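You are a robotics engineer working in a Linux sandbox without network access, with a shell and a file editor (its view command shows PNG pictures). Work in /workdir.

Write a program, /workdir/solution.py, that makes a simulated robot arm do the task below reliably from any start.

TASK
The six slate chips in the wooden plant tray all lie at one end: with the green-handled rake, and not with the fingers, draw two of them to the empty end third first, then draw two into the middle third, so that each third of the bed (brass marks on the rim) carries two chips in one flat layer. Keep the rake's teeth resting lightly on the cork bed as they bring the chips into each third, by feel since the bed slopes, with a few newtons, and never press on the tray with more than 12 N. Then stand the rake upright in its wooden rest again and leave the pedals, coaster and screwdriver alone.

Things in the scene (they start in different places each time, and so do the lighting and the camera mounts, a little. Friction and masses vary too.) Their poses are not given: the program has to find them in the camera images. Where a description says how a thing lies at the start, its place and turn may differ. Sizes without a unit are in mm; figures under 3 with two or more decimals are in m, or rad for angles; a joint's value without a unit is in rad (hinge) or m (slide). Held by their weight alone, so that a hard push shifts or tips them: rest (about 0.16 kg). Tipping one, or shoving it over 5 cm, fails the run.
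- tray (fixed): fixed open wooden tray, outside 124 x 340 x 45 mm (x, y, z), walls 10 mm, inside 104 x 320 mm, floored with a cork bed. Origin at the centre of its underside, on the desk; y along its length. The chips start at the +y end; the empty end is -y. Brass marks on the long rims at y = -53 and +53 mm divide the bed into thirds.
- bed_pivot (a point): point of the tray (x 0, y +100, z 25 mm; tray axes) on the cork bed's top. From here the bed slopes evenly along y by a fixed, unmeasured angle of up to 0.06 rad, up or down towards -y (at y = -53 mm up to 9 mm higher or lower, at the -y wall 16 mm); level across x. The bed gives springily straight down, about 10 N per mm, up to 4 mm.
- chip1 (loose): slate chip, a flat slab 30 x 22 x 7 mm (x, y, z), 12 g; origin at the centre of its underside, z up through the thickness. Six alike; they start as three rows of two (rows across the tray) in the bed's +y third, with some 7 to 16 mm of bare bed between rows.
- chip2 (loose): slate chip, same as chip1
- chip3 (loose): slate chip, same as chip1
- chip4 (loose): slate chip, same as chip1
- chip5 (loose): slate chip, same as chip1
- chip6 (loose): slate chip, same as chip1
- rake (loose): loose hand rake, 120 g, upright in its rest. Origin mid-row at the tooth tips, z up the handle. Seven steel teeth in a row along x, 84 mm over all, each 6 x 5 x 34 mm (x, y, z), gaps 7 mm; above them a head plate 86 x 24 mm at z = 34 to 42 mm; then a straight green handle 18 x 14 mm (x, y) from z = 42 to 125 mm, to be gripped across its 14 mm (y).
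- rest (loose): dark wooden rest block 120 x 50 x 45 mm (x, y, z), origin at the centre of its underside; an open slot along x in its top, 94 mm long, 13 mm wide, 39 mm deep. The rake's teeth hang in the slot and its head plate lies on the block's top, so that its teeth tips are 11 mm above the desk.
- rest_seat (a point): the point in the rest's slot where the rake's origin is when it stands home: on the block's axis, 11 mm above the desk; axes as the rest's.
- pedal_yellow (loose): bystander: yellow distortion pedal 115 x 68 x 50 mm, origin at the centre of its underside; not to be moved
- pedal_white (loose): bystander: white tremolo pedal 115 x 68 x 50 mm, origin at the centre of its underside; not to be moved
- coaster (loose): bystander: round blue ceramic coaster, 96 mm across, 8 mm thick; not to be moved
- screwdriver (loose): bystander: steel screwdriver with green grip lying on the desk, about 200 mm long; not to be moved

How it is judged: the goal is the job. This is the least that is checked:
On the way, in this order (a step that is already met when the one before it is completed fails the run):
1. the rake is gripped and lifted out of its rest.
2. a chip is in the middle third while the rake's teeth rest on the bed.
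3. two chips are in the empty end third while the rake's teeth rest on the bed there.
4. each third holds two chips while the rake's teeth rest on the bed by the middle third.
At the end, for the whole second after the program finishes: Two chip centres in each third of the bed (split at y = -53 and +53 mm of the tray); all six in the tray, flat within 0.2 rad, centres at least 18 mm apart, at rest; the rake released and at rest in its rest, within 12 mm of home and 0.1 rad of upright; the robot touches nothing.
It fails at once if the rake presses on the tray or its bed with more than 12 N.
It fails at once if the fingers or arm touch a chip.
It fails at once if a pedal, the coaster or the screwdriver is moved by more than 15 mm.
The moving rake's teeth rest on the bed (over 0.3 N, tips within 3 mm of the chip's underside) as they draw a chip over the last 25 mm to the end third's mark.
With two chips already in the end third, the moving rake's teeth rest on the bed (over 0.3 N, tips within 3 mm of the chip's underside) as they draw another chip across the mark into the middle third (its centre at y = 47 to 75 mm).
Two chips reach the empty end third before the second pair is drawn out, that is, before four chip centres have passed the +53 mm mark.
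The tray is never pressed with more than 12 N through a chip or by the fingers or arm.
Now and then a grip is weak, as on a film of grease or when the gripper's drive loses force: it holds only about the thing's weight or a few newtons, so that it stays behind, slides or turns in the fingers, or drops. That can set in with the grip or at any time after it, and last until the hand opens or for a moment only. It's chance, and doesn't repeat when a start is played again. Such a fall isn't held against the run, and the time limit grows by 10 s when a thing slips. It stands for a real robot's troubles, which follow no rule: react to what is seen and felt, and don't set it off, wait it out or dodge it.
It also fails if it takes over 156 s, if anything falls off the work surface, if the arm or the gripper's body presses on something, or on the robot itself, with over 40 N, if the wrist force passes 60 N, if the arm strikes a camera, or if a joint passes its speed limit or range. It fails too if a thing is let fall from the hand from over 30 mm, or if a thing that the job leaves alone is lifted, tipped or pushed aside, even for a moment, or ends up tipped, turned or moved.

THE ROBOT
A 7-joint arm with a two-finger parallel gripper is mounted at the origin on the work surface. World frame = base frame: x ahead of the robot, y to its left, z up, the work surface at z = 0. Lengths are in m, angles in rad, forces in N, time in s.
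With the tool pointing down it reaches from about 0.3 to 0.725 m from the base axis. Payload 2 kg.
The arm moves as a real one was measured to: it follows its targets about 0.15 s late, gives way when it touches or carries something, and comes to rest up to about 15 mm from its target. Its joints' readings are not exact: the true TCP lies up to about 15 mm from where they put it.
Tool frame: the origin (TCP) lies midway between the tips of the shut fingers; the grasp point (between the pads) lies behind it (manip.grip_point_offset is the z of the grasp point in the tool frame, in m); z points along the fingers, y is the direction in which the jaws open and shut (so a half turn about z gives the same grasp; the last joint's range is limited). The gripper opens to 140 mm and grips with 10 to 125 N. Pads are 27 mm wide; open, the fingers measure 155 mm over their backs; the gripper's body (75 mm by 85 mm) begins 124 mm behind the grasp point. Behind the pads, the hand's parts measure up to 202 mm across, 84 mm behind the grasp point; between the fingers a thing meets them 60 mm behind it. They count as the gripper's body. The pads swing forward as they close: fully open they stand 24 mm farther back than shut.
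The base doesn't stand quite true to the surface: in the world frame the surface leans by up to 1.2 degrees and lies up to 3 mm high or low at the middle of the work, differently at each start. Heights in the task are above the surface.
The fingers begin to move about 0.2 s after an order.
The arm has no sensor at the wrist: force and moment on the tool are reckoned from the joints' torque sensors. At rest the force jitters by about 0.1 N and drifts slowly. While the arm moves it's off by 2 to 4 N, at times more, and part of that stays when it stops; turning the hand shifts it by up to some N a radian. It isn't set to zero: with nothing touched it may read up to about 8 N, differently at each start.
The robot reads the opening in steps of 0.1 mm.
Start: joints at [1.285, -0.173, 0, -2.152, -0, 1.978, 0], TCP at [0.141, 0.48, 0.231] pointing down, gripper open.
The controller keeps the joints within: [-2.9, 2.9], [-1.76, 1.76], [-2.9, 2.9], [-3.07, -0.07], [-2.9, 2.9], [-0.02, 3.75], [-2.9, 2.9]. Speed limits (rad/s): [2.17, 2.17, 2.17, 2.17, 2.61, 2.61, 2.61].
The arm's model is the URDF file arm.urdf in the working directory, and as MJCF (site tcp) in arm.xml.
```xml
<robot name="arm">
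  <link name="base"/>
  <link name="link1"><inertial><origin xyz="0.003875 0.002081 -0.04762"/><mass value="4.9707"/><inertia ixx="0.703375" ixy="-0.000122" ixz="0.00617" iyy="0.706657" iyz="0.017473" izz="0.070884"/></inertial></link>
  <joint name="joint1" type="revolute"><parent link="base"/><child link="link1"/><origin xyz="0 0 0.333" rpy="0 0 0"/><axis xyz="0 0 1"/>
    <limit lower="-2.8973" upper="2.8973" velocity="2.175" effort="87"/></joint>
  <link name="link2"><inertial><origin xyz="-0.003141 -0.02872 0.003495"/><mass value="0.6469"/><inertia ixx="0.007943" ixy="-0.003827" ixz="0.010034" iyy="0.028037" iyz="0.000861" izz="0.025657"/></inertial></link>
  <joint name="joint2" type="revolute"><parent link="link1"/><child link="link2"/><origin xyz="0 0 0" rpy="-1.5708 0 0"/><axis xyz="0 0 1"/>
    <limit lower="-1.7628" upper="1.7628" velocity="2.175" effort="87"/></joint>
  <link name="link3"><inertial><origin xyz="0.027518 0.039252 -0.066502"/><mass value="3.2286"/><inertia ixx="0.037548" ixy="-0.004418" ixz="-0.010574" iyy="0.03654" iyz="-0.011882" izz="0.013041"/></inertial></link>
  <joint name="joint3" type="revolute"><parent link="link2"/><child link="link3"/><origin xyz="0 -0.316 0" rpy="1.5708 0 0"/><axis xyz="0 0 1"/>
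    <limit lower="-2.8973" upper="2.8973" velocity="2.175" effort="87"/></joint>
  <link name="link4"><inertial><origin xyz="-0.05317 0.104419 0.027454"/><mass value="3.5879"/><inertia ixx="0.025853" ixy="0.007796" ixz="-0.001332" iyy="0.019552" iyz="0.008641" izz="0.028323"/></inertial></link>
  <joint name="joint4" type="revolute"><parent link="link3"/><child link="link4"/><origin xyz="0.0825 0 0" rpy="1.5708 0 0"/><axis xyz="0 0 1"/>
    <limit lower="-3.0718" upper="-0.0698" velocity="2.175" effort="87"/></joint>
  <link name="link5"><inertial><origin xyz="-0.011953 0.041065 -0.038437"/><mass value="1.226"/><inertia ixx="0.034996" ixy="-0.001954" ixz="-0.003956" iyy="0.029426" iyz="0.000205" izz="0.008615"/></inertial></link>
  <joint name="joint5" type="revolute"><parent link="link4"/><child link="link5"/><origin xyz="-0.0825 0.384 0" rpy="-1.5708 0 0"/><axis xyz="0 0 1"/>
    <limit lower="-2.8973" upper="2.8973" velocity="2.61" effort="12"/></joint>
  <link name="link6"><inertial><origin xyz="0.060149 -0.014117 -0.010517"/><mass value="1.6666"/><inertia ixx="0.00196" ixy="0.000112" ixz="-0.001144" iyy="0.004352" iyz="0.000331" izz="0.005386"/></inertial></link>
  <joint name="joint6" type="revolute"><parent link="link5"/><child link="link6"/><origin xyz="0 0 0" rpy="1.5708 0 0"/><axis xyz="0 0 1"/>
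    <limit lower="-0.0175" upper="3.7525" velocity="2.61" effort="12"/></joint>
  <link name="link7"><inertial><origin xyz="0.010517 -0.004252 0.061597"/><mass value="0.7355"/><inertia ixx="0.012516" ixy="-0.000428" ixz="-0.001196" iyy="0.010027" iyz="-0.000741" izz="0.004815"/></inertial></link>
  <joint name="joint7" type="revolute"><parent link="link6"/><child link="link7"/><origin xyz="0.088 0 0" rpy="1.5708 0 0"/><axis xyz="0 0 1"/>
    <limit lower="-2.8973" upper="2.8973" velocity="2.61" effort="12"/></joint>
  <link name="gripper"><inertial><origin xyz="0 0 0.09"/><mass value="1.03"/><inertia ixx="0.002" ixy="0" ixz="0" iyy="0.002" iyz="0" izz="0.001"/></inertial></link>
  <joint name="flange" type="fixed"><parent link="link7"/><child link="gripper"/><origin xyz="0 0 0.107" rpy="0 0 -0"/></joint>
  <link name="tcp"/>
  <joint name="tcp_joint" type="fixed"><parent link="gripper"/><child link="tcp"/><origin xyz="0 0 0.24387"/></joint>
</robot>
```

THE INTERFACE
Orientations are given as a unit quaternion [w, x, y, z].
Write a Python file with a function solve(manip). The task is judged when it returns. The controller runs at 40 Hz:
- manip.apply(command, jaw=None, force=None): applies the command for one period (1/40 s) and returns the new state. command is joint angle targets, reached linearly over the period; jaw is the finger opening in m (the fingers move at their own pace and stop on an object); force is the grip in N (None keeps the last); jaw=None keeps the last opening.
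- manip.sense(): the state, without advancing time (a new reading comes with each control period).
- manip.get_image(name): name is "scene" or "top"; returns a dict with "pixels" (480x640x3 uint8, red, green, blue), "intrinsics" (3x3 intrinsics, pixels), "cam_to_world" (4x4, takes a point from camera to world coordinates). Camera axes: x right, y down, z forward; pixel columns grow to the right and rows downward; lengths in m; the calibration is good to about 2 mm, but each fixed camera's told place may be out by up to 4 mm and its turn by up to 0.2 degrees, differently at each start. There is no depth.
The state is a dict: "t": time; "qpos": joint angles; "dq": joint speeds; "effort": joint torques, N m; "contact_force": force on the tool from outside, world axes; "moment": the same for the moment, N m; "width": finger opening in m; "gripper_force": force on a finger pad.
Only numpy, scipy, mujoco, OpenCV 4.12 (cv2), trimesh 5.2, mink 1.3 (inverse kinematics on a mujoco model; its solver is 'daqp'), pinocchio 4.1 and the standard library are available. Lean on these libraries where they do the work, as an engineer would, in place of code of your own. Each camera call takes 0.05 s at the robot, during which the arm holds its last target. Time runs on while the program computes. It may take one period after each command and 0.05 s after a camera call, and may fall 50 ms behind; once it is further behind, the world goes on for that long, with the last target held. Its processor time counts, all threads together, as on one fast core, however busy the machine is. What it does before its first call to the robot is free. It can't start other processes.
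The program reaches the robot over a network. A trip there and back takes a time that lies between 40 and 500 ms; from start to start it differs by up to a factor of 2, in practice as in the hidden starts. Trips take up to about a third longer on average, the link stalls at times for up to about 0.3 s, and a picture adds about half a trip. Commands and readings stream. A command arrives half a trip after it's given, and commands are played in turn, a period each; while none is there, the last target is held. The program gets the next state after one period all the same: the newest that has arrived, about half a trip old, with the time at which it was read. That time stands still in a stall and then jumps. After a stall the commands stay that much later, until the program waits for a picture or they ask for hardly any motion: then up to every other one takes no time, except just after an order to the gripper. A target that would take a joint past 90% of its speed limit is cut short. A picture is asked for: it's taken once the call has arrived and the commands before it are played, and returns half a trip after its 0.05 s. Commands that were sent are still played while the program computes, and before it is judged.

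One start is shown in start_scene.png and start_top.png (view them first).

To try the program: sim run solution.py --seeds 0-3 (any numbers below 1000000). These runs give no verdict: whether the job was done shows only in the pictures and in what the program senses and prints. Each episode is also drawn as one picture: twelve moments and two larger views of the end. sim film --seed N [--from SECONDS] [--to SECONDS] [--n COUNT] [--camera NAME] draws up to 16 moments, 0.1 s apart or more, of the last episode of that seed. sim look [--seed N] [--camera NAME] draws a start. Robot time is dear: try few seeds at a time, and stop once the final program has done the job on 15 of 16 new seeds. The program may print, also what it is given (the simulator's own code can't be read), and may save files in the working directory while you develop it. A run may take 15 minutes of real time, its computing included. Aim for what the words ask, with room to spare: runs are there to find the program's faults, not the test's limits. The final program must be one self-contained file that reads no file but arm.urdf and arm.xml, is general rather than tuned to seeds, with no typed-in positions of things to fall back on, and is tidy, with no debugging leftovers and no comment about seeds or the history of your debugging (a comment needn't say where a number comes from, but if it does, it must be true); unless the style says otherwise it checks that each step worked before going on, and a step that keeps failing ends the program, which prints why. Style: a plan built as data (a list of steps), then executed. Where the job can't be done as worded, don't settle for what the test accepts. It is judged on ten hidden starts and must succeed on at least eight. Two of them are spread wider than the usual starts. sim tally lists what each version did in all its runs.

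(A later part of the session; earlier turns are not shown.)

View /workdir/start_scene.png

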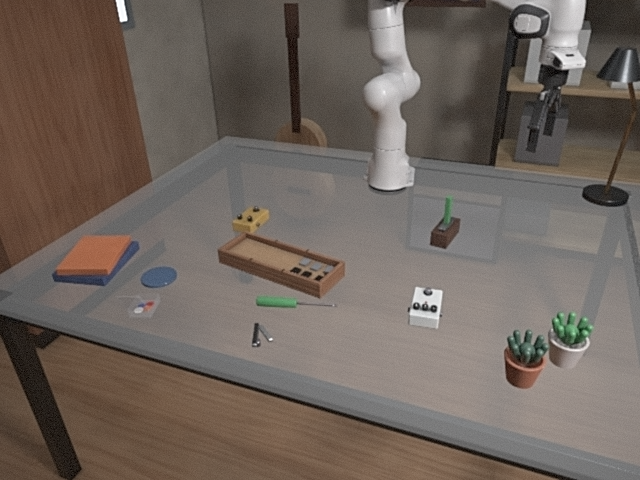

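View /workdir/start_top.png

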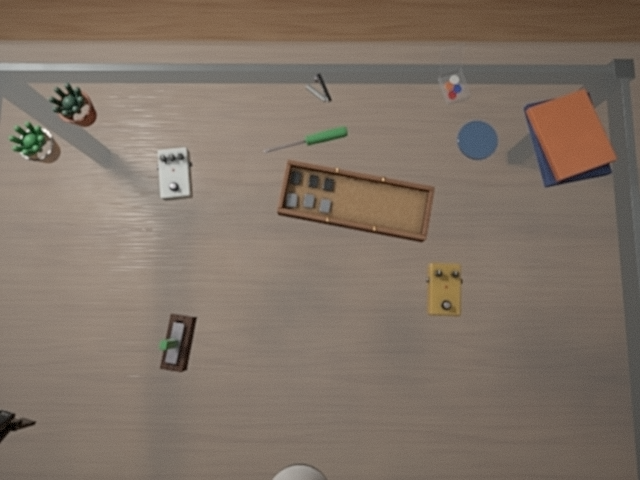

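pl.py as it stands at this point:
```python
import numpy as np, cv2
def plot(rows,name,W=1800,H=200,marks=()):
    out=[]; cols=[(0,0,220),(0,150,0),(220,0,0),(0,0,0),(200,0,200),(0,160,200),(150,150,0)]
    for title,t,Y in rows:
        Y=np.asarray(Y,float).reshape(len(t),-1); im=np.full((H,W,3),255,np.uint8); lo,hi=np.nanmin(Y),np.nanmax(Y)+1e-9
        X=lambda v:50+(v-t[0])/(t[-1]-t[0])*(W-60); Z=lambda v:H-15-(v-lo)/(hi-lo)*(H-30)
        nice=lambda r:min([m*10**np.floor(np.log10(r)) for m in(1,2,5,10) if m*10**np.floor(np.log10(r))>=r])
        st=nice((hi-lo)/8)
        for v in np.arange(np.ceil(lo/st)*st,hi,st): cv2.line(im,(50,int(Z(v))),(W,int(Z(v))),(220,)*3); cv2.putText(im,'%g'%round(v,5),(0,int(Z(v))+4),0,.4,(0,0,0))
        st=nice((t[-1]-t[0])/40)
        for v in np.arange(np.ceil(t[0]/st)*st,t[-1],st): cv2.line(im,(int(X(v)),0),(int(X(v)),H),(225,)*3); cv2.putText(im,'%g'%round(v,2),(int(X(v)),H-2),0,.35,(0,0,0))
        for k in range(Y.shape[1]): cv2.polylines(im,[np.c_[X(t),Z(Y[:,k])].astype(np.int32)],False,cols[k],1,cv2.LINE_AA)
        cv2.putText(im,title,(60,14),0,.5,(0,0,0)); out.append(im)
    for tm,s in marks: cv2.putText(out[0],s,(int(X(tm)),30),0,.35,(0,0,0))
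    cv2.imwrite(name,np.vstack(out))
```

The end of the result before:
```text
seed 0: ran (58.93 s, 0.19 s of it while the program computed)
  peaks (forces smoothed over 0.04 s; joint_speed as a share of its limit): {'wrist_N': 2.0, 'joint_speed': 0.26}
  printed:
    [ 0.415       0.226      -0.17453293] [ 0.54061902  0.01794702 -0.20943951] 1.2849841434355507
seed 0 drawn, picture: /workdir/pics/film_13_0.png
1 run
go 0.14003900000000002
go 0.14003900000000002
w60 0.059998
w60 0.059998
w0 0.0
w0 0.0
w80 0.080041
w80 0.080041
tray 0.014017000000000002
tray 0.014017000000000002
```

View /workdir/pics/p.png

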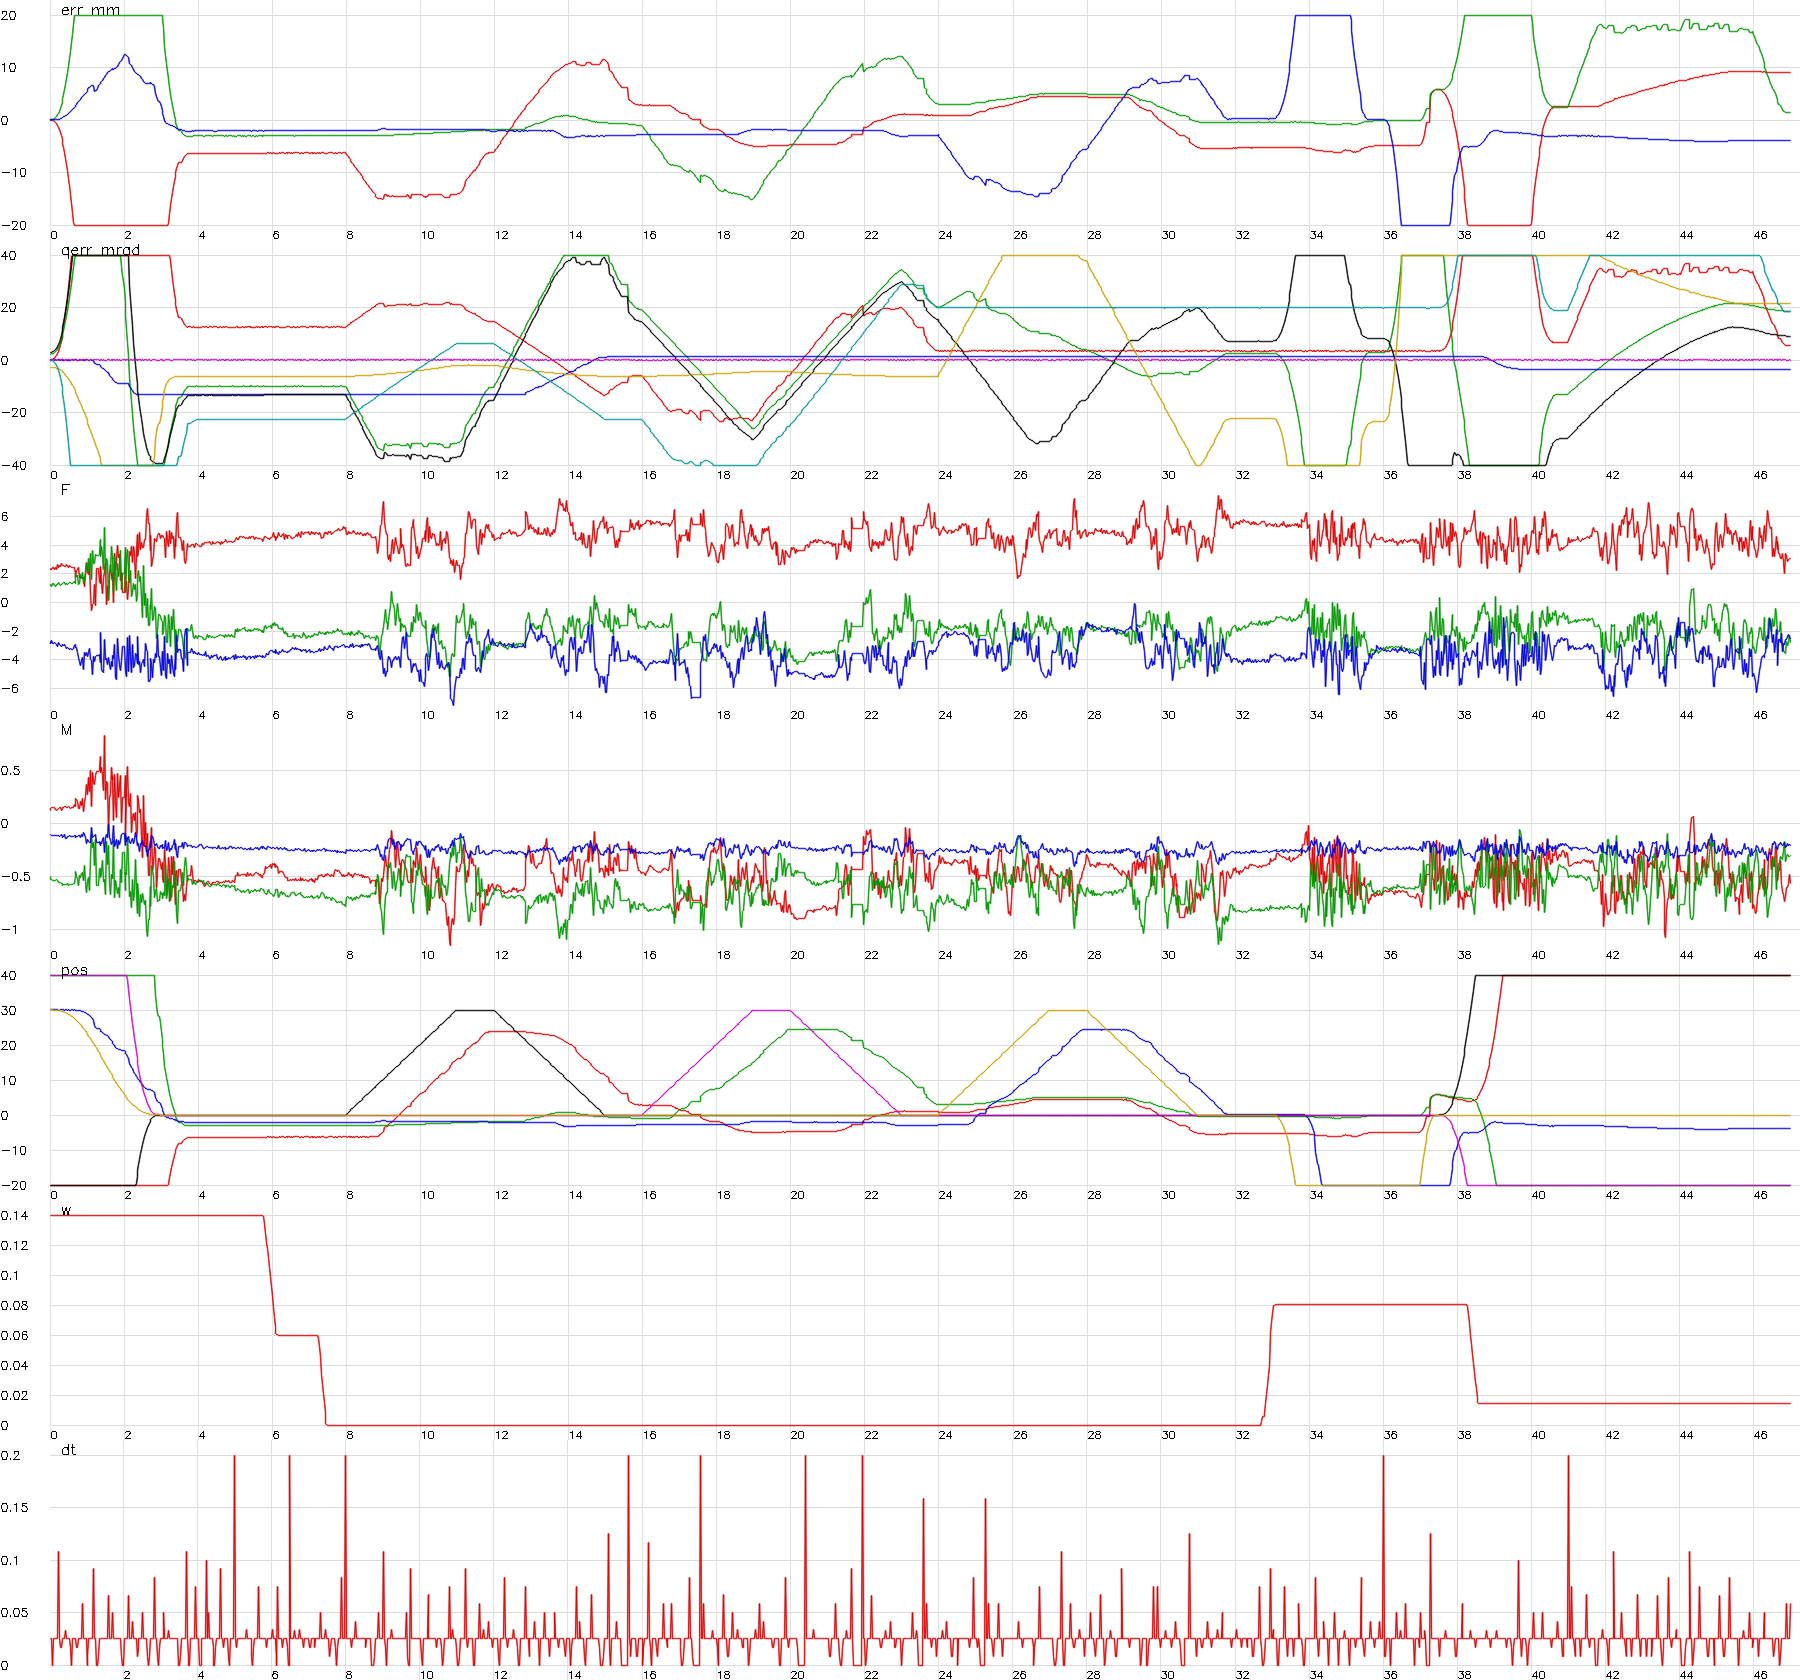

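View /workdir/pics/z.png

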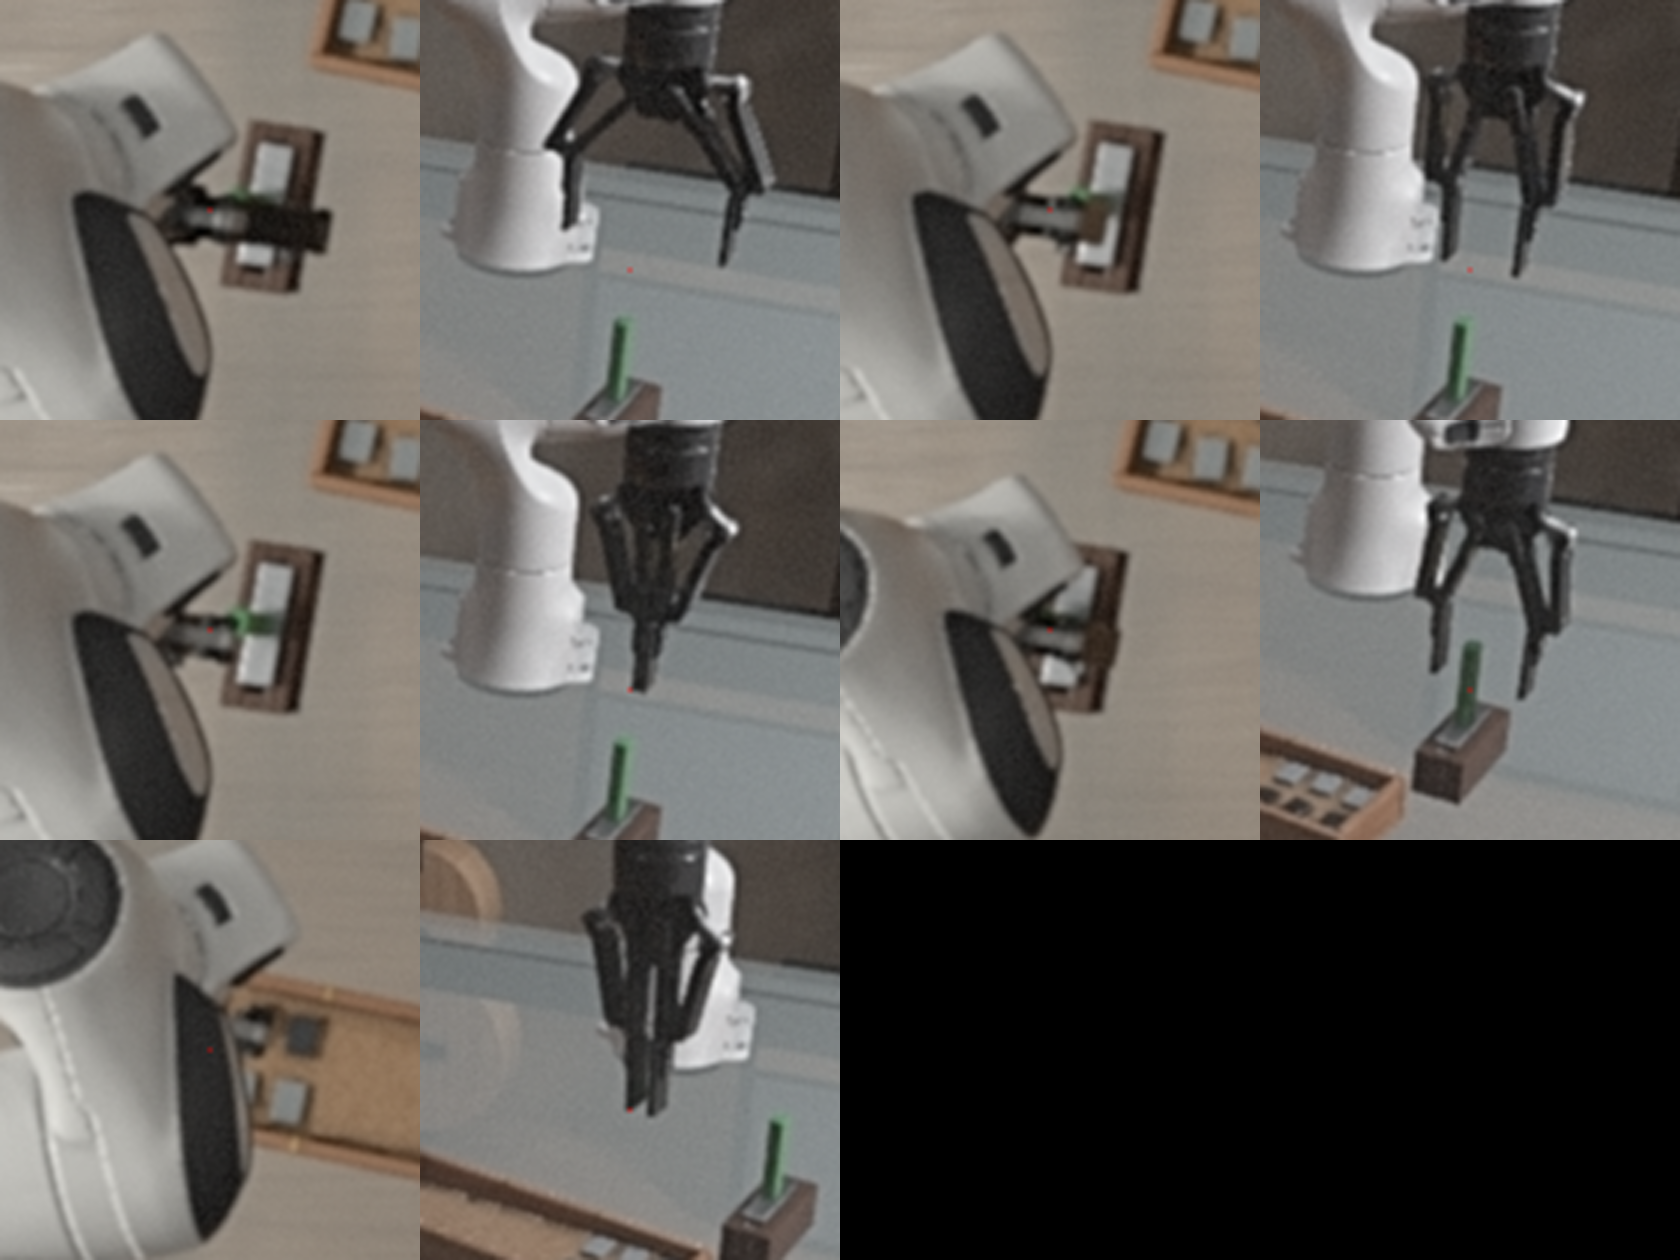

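```bash
cd /workdir; cat > e2_.py <<'E'
def solve(manip):
    a=Arm(manip)
    a.move([0.55,0.1,0.17],0,2.5,jaw=0.014); a.wait(1); q0=a.q.copy()
    a.look('scene'); a.log=[]
    def go(q,tag):
        a.s=manip.apply(q); a.log.append(dict(a.s,cmd=q.copy(),tag=tag,T=a.fk(a.s['qpos'])))
    for j in range(7):
        e=np.eye(7)[j]
        for sg in (1,-1,0):
            for i in range(28): go(q0+e*sg*(0.04 if j<4 else 0.08),f's{j}')
    a.look('scene')
    rng=np.random.default_rng(0); fr=rng.uniform(0.1,0.35,7); 
    for i in range(400): go(q0+0.05*np.sin(2*np.pi*fr*i*DT),'sin')
    for i in range(40): go(q0,'hold')
    a.look('scene')
    amp=np.array([.008,.008,.008,.012,.025,.025,.025])
    for i in range(80): go(q0+amp*[1,1,-1,-1][i%4]*min(1,(80-i)/40),'dith')
    for i in range(40): go(q0,'hold')
    a.look('scene')
    pickle.dump((a.log,a.shots),open('logs/e2.pkl','wb'))
E
cat vis.py rob.py e2_.py > e2.py; sim run e2.py --seeds 1
cat > t3.py <<'E'
from pl import *; import pickle
log,shots=pickle.load(open('logs/e2.pkl','rb'))
g=lambda k:np.array([l[k] for l in log]); t=np.arange(len(log))*.025; q0=log[-1]['cmd']
plot([(f'j{j+1}',t,np.c_[g('cmd')[:,j]-q0[j],g('qpos')[:,j]-q0[j]]*1e3) for j in range(7)]+[('F',t,g('contact_force')),('eff',t,g('effort')-g('effort')[0])],'pics/p.png',H=200)
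E
python t3.py
```

View /workdir/pics/p.png

```text
seed 1: ran (36.19 s)
  peaks (forces smoothed over 0.04 s; joint_speed as a share of its limit): {'wrist_N': 6.76, 'joint_speed': 0.43}
seed 1 drawn, picture: /workdir/pics/film_14_1.png
1 run
```

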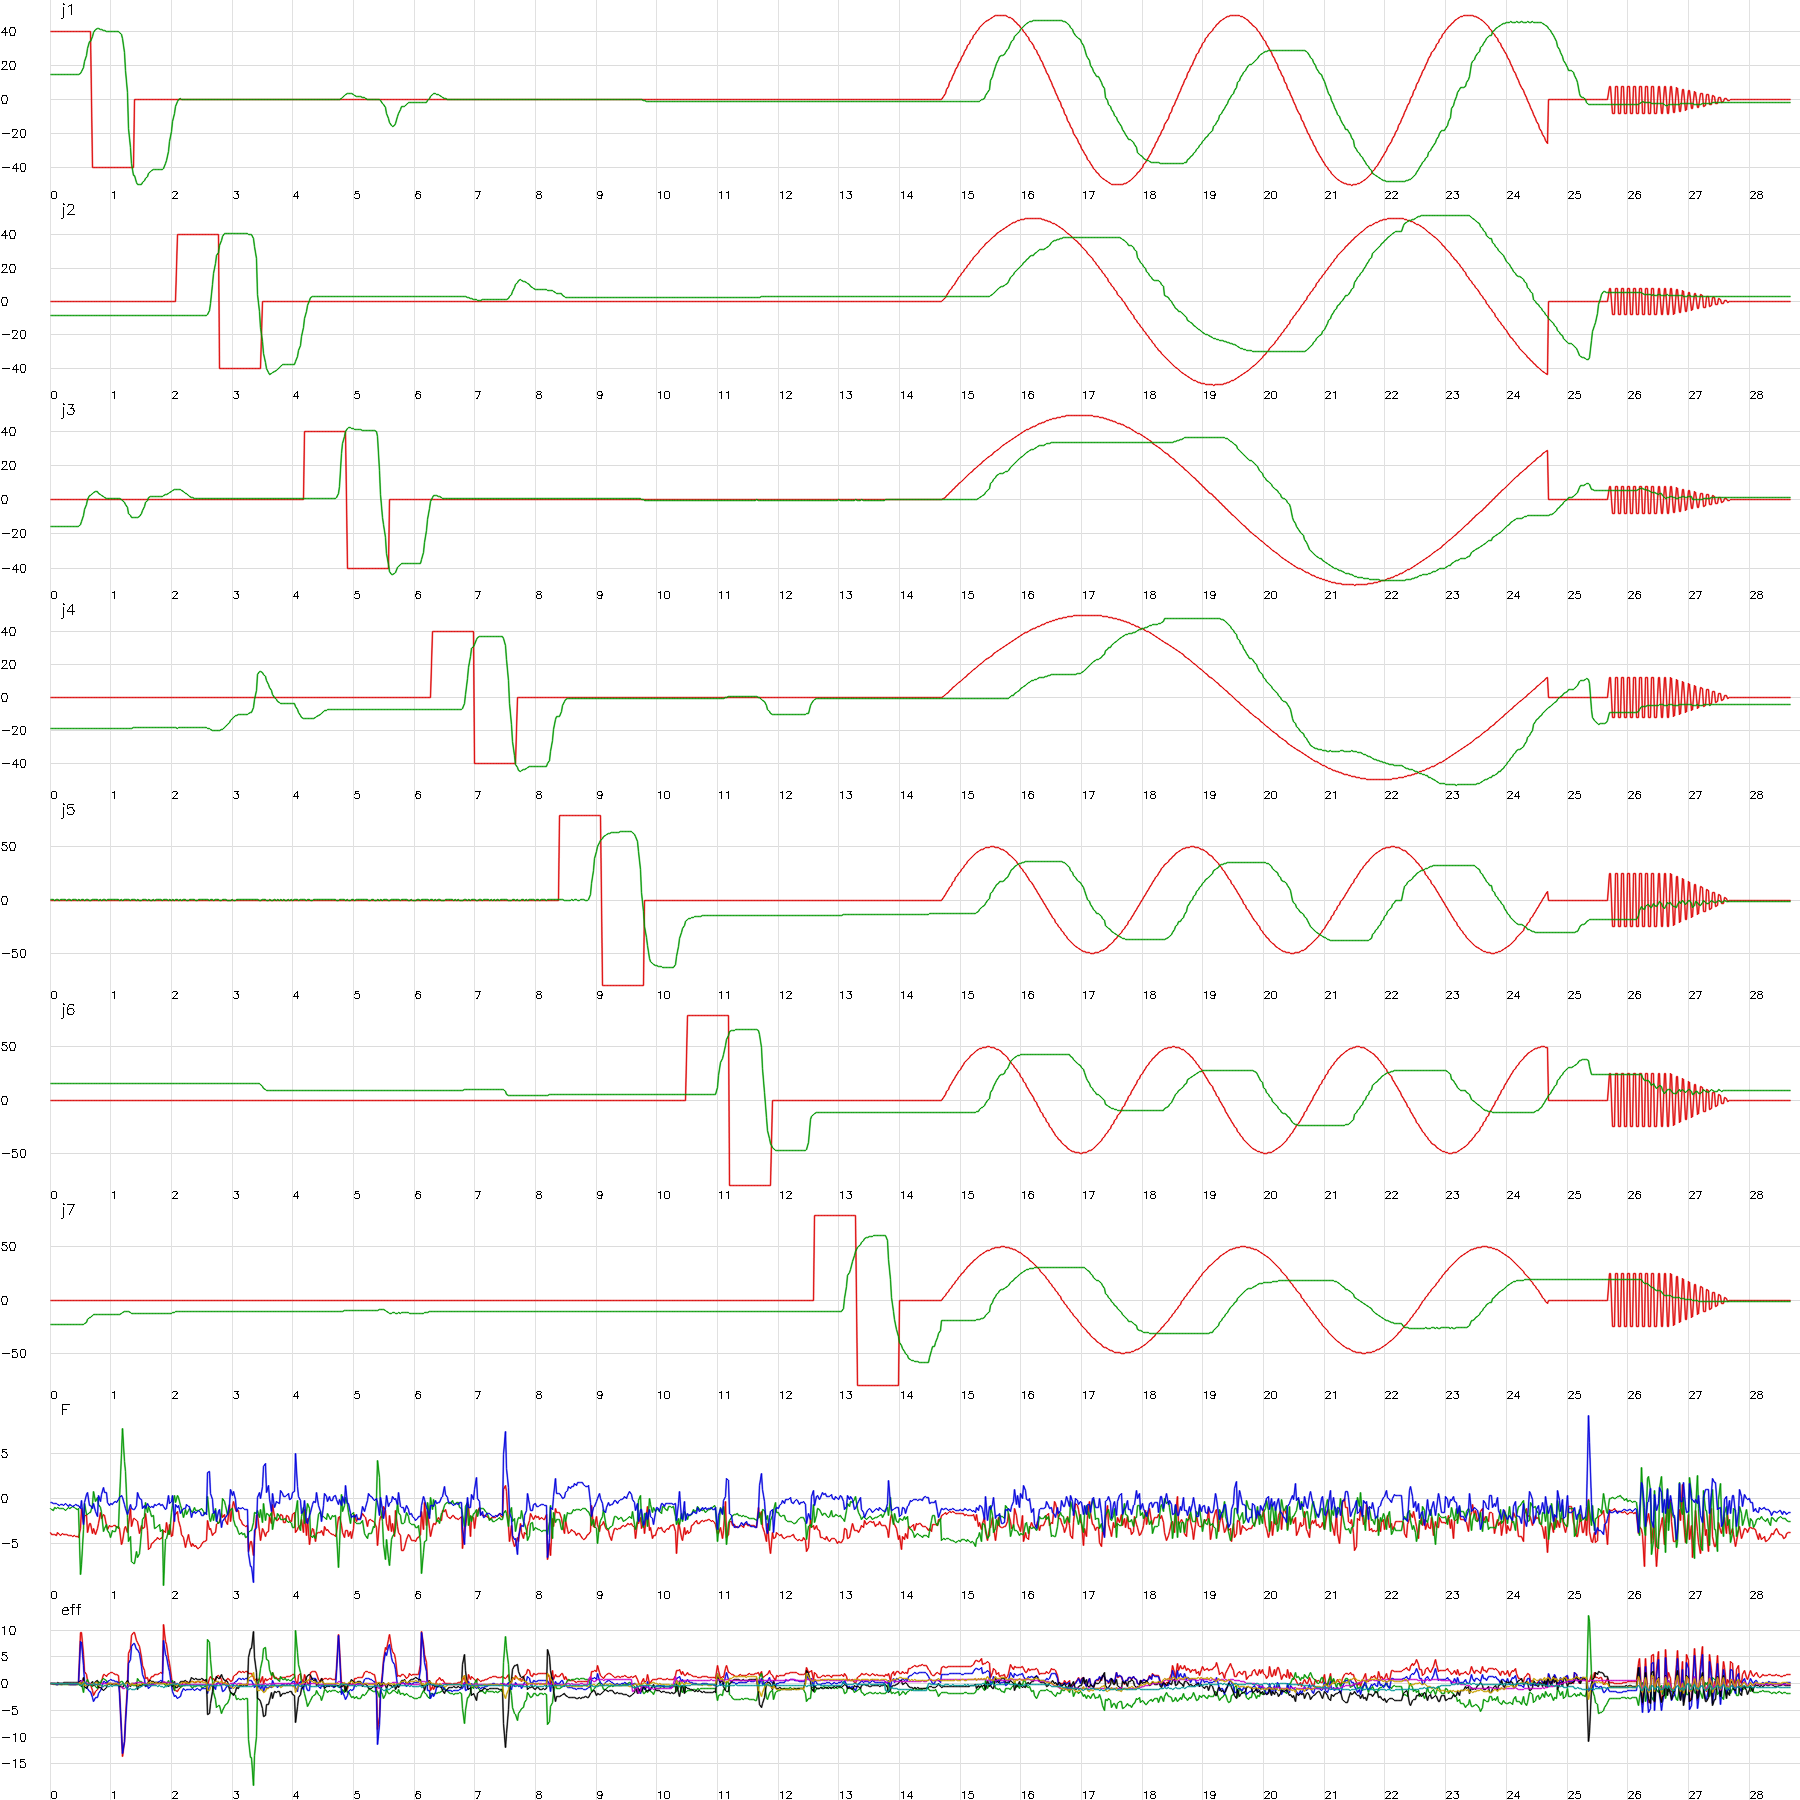

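```bash
cd /workdir; which gcc cc g++; cat > idf.py <<'E'
import pickle,mujoco,numpy as np
from pl import *
from scipy.optimize import least_squares
from multiprocessing import Pool
np.set_printoptions(precision=3,suppress=True,linewidth=160)
log,shots=pickle.load(open('logs/e2.pkl','rb'))
g=lambda k:np.array([l[k] for l in log]); ts=g('t'); Q=g('qpos'); C=g('cmd'); DQ=g('dq'); tag=g('tag')
m=mujoco.MjModel.from_xml_path('arm.xml'); m.opt.gravity[:]=0; m.opt.timestep=1/240; d=mujoco.MjData(m)
m.dof_solimp[:,:2]=.9999; m.dof_solref[:,0]=0.009
q0=C[-1]; d.qpos[:]=q0; mujoco.mj_forward(m,d); 
def jac(off):
    J=np.zeros((6,7)); mujoco.mj_jac(m,d,J[:3],J[3:],d.site_xpos[0]-off*d.site_xmat[0].reshape(3,3)[:,2],m.body('gripper').id); return J
d0=mujoco.MjData(m); d0.qpos[:]=q0
def mats(x):
    d.qpos[:]=q0; mujoco.mj_forward(m,d); J=jac(x[32])
    return np.diag(x[:7])+J.T@np.diag([x[7]]*3+[x[8]]*3)@J, np.diag(x[9:16])+J.T@np.diag([x[16]]*3+[x[17]]*3)@J
segs=[]
for k in range(21):
    a=k*28; j=k//3; i=a+np.argmax(np.abs(Q[a:a+40,j]-Q[a+14,j])*(np.arange(40)>14)>0.004)
    u=np.unique(ts,return_index=True)[1]
    t0=np.interp(0.004,np.maximum.accumulate(np.abs(Q[a+14:i+1,j]-Q[a+14,j])),ts[a+14:i+1]) if i>a+14 else 0
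    segs.append((a,t0))
def run(x,Qi,cprev,cs,tt):
    K,D=mats(x); m.dof_frictionloss[:]=x[18:25]; mujoco.mj_resetData(m,d); d.qpos[:]=Qi; c=cprev.copy(); out=[Qi.copy()]
    m.dof_damping[:]=x[9:16]; D=D-np.diag(x[9:16])
    lim=0.9*np.array([2.17]*4+[2.61]*3)*.025
    for cn in cs:
        cn=c+np.clip(cn-c,-lim,lim)
        for s in range(6):
            d.qfrc_applied[:]=K@(c+(cn-c)*(s+1)/6-d.qpos)-D@d.qvel+x[25:32]; mujoco.mj_step(m,d); out.append(d.qpos.copy())
        c=cn
    out=np.array(out); T=np.arange(len(out))/240
    return np.array([np.interp(tt,T,o) for o in out.T]).T
a0=np.argmax(tag=='sin')
def res(x,show=False):
    R=[];S=[]
    for k,(a,t0) in enumerate(segs[:20]):
        idx=np.where((ts>t0-.1)&(ts<t0+.5))[0]
        s=run(x,Q[idx[0]],C[a-1] if a else q0,[C[a]]*26,ts[idx]-t0+x[33+k]); R.append((s-Q[idx]).ravel()); S.append((idx,s))
    idx=np.arange(a0,a0+400)
    s=run(x,Q[a0],q0,C[idx],ts[idx]-ts[a0]-np.interp(idx,np.linspace(a0,a0+400,8),x[53:61])); R.append((s-Q[idx]).ravel()); S.append((idx,s))
    return S if show else np.concatenate(R)*1e3
x0=np.r_[40,30,50,25,35,25,10,400,15, 4,6,5,5,3,2,1,37,2, .8,.9,.7,1.1,.7,.6,.5, np.zeros(7),0.24,[.05]*20,[.45]*8]
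sc=np.r_[x0[:25]*.3,[.3]*7,.1,[.03]*20,[.1]*8]
def F(x): return np.r_[res(x),(x-x0)/sc*2]
if __name__=='__main__':
  with Pool(4) as p:
    def J(x):
        h=sc*.04; r=p.map(F,[x+s*h[i]*np.eye(len(x))[i] for i in range(len(x)) for s in (1,-1)]); r=np.array(r); return ((r[::2]-r[1::2])/2/h[:,None]).T
    o=least_squares(F,x0,J,x_scale=sc,loss='soft_l1',f_scale=1,max_nfev=40,bounds=(np.r_[np.zeros(25),[-9]*36],np.inf))
  x=o.x; print(np.std(res(x0)),np.std(res(x))); print('Kq',x[:7],'Kx',x[7:9],'\nD',x[9:16],x[16:18],'\nf',x[18:25],'\nb',x[25:32],x[32],x[33:]); np.save('logs/x.npy',x)
  Z=Q.copy()
  for idx,s in res(x,1): Z[idx]=s
  t=np.arange(len(Q))*.025
  plot([(f'j{j+1}',t,np.c_[Z[:,j]-q0[j],Q[:,j]-q0[j]]*1e3) for j in range(7)],'pics/p.png')
E
time OMP_NUM_THREADS=1 python idf.py
```

View /workdir/pics/p.png

```text
6.192250938211786 0.27111251890438537
Kq [38.296 29.008 47.091 24.047 36.893 23.196  9.618] Kx [726.36   14.732] 
D [4.472 6.604 5.019 5.623 3.379 1.838 0.839] [34.731  1.93 ] 
f [0.797 1.147 0.705 0.91  0.813 0.863 0.49 ] 
b [-0.017  1.312  0.094 -0.94  -0.065  0.053 -0.065] 0.24640414980499858 [0.073 0.041 0.05  0.055 0.054 0.063 0.044 0.035 0.043 0.042 0.037 0.044 0.03  0.008 0.041 0.021 0.031 0.046 0.025 0.038 0.522 0.603 0.587 0.599 0.599 0.595
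 0.665 0.658]
which: no gcc in (/usr/local/sbin:/usr/local/bin:/usr/sbin:/usr/bin:/sbin:/bin)
which: no cc in (/usr/local/sbin:/usr/local/bin:/usr/sbin:/usr/bin:/sbin:/bin)
which: no g++ in (/usr/local/sbin:/usr/local/bin:/usr/sbin:/usr/bin:/sbin:/bin)

real	1m0.756s
user	3m39.084s
sys	0m0.322s
```

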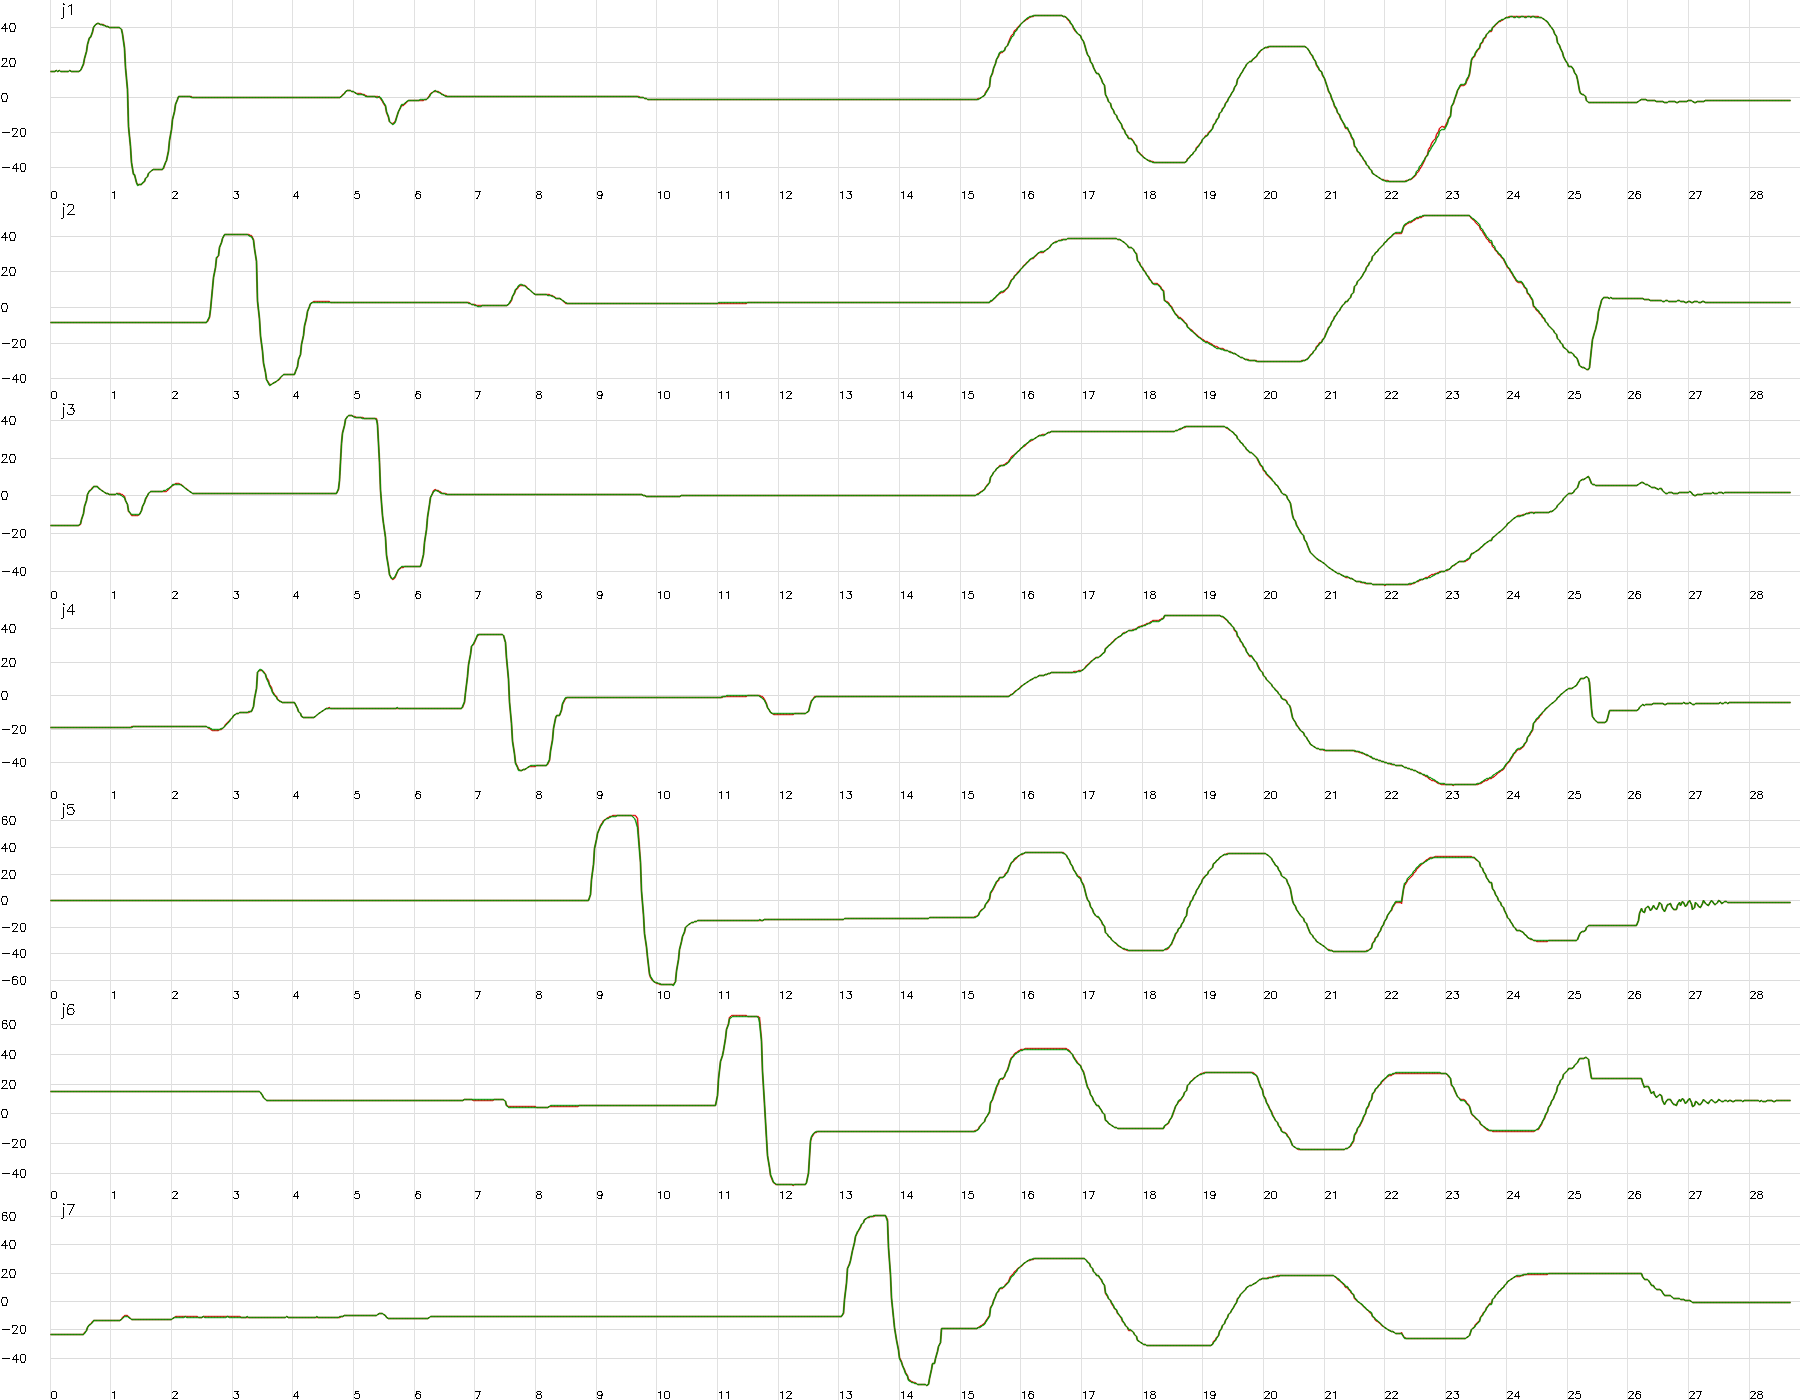

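```bash
cd /workdir; cat > idf2.py <<'E'
import pickle,mujoco,numpy as np,sys
from pl import *
from scipy.optimize import least_squares
from multiprocessing import Pool
np.set_printoptions(precision=3,suppress=True,linewidth=160)
log=pickle.load(open('logs/e1.pkl','rb'))[0]
g=lambda k:np.array([l[k] for l in log]); ts=g('t'); Q=g('qpos'); C=g('cmd'); tag=g('tag')
m=mujoco.MjModel.from_xml_path('arm.xml'); m.opt.gravity[:]=0; m.opt.timestep=1/240; d=mujoco.MjData(m)
m.dof_solimp[:,:2]=.9999; m.dof_solref[:,0]=0.009; gid=m.body('gripper').id
Kq=np.array([40,30,50,25,35,25,10.]);Dq=np.array([4.6,6.8,5.2,5.8,3.3,2,1.])
def run(x,Qi,cs,tt):
    m.dof_frictionloss[:]=x[:7]; mujoco.mj_resetData(m,d); d.qpos[:]=Qi; c=cs[0]; out=[Qi.copy()]; m.dof_damping[:]=Dq; mujoco.mj_forward(m,d); J=np.zeros((6,7))
    for cn in cs[1:]:
        mujoco.mj_jacBody(m,d,J[:3],J[3:],gid); K=np.diag(Kq)+J.T@np.diag([750]*3+[15]*3)@J; D=J.T@np.diag([37]*3+[2]*3)@J
        for s in range(6):
            d.qfrc_applied[:]=K@(c+(cn-c)*(s+1)/6-d.qpos)-D@d.qvel+x[7:14]; mujoco.mj_step(m,d); out.append(d.qpos.copy())
        c=cn
    out=np.array(out); T=np.arange(len(out))/240
    return np.array([np.interp(tt,T,o) for o in out.T]).T
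def res(x,idx):
    s=run(x,Q[idx[0]],C[idx],ts[idx]-ts[idx[0]]-np.interp(idx,np.linspace(idx[0],idx[-1],14),x[14:])); return (s-Q[idx]).ravel()*1e3
x0=np.r_[.83,1.19,.74,.95,.82,.9,.51,0,1.36,.1,-.97,-.06,.05,-.07,[.6]*14]; sc=np.r_[[.3]*14,[.1]*14]
def job(ab):
    idx=np.arange(*ab); F=lambda x:np.r_[res(x,idx),(x-x0)/sc]
    J=lambda x:np.array([(F(x+h*e)-F(x-h*e))/2/h for h,e in zip(sc*.05,np.eye(28))]).T
    o=least_squares(F,x0,J,x_scale=sc,loss='soft_l1',f_scale=.5,max_nfev=25); return ab,np.std(res(o.x,idx)),o.x
with Pool(4) as p:
    for ab,s,x in p.map(job,[(0,200),(320,960),(960,1430),(1640,1880)]): print(ab,s,'\n f',x[:7],'\n b',x[7:14],'\n',x[14:], Q[ab[1]-1], log[ab[1]-1]['effort'])
E
time OMP_NUM_THREADS=1 python idf2.py
```

```text
(0, 200) 1.4333010590237316 
 f [0.867 1.113 0.716 0.93  0.82  0.898 0.5  ] 
 b [ 0.036  1.159  0.065 -0.992 -0.053  0.051 -0.061] 
 [0.6   0.604 0.661 0.663 0.649 0.691 0.733 0.73  0.732 0.74  0.732 0.619 0.601 0.6  ] [ 0.511 -0.244 -0.013 -2.31   0.     2.056  0.651] [  1.192 -24.99    2.     26.319   1.555   3.068   0.27 ]
(320, 960) 0.19091766907580024 
 f [0.825 1.057 0.753 0.967 0.82  0.913 0.496] 
 b [ 0.015  1.164  0.191 -1.007  0.019  0.044 -0.067] 
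 [0.608 0.674 0.675 0.67  0.654 0.684 0.672 0.593 0.727 0.845 0.83  0.752 0.837 0.843] [ 0.502 -0.214  0.001 -2.281 -0.     2.056  0.693] [  1.167 -27.464   0.768  23.512   1.138   1.989  -0.787]
(960, 1430) 0.418764997699673 
 f [0.824 1.067 0.74  1.001 0.82  0.903 0.54 ] 
 b [-0.011  1.139  0.104 -1.013  0.031  0.051 -0.113] 
 [0.612 0.62  0.738 0.761 0.764 0.652 0.635 0.687 0.681 0.684 0.622 0.623 0.637 0.742] [ 0.502 -0.1    0.001 -2.427 -0.     2.308  0.693] [  1.624 -27.627   1.489  21.948   0.933   3.146  -0.761]
(1640, 1880) 0.08666703724564997 
 f [0.827 1.172 0.74  0.957 0.82  0.912 0.503] 
 b [-0.003  1.342  0.105 -0.981 -0.061  0.062 -0.077] 
 [0.6   0.632 0.658 0.67  0.708 0.698 0.7   0.699 0.699 0.699 0.698 0.697 0.698 0.692] [ 0.039 -0.011 -0.004 -2.061 -0.     2.062  0.261] [  0.933 -34.624   1.343  23.679   0.99    1.159  -0.696]

real	0m49.700s
user	2m4.692s
sys	0m0.110s
```

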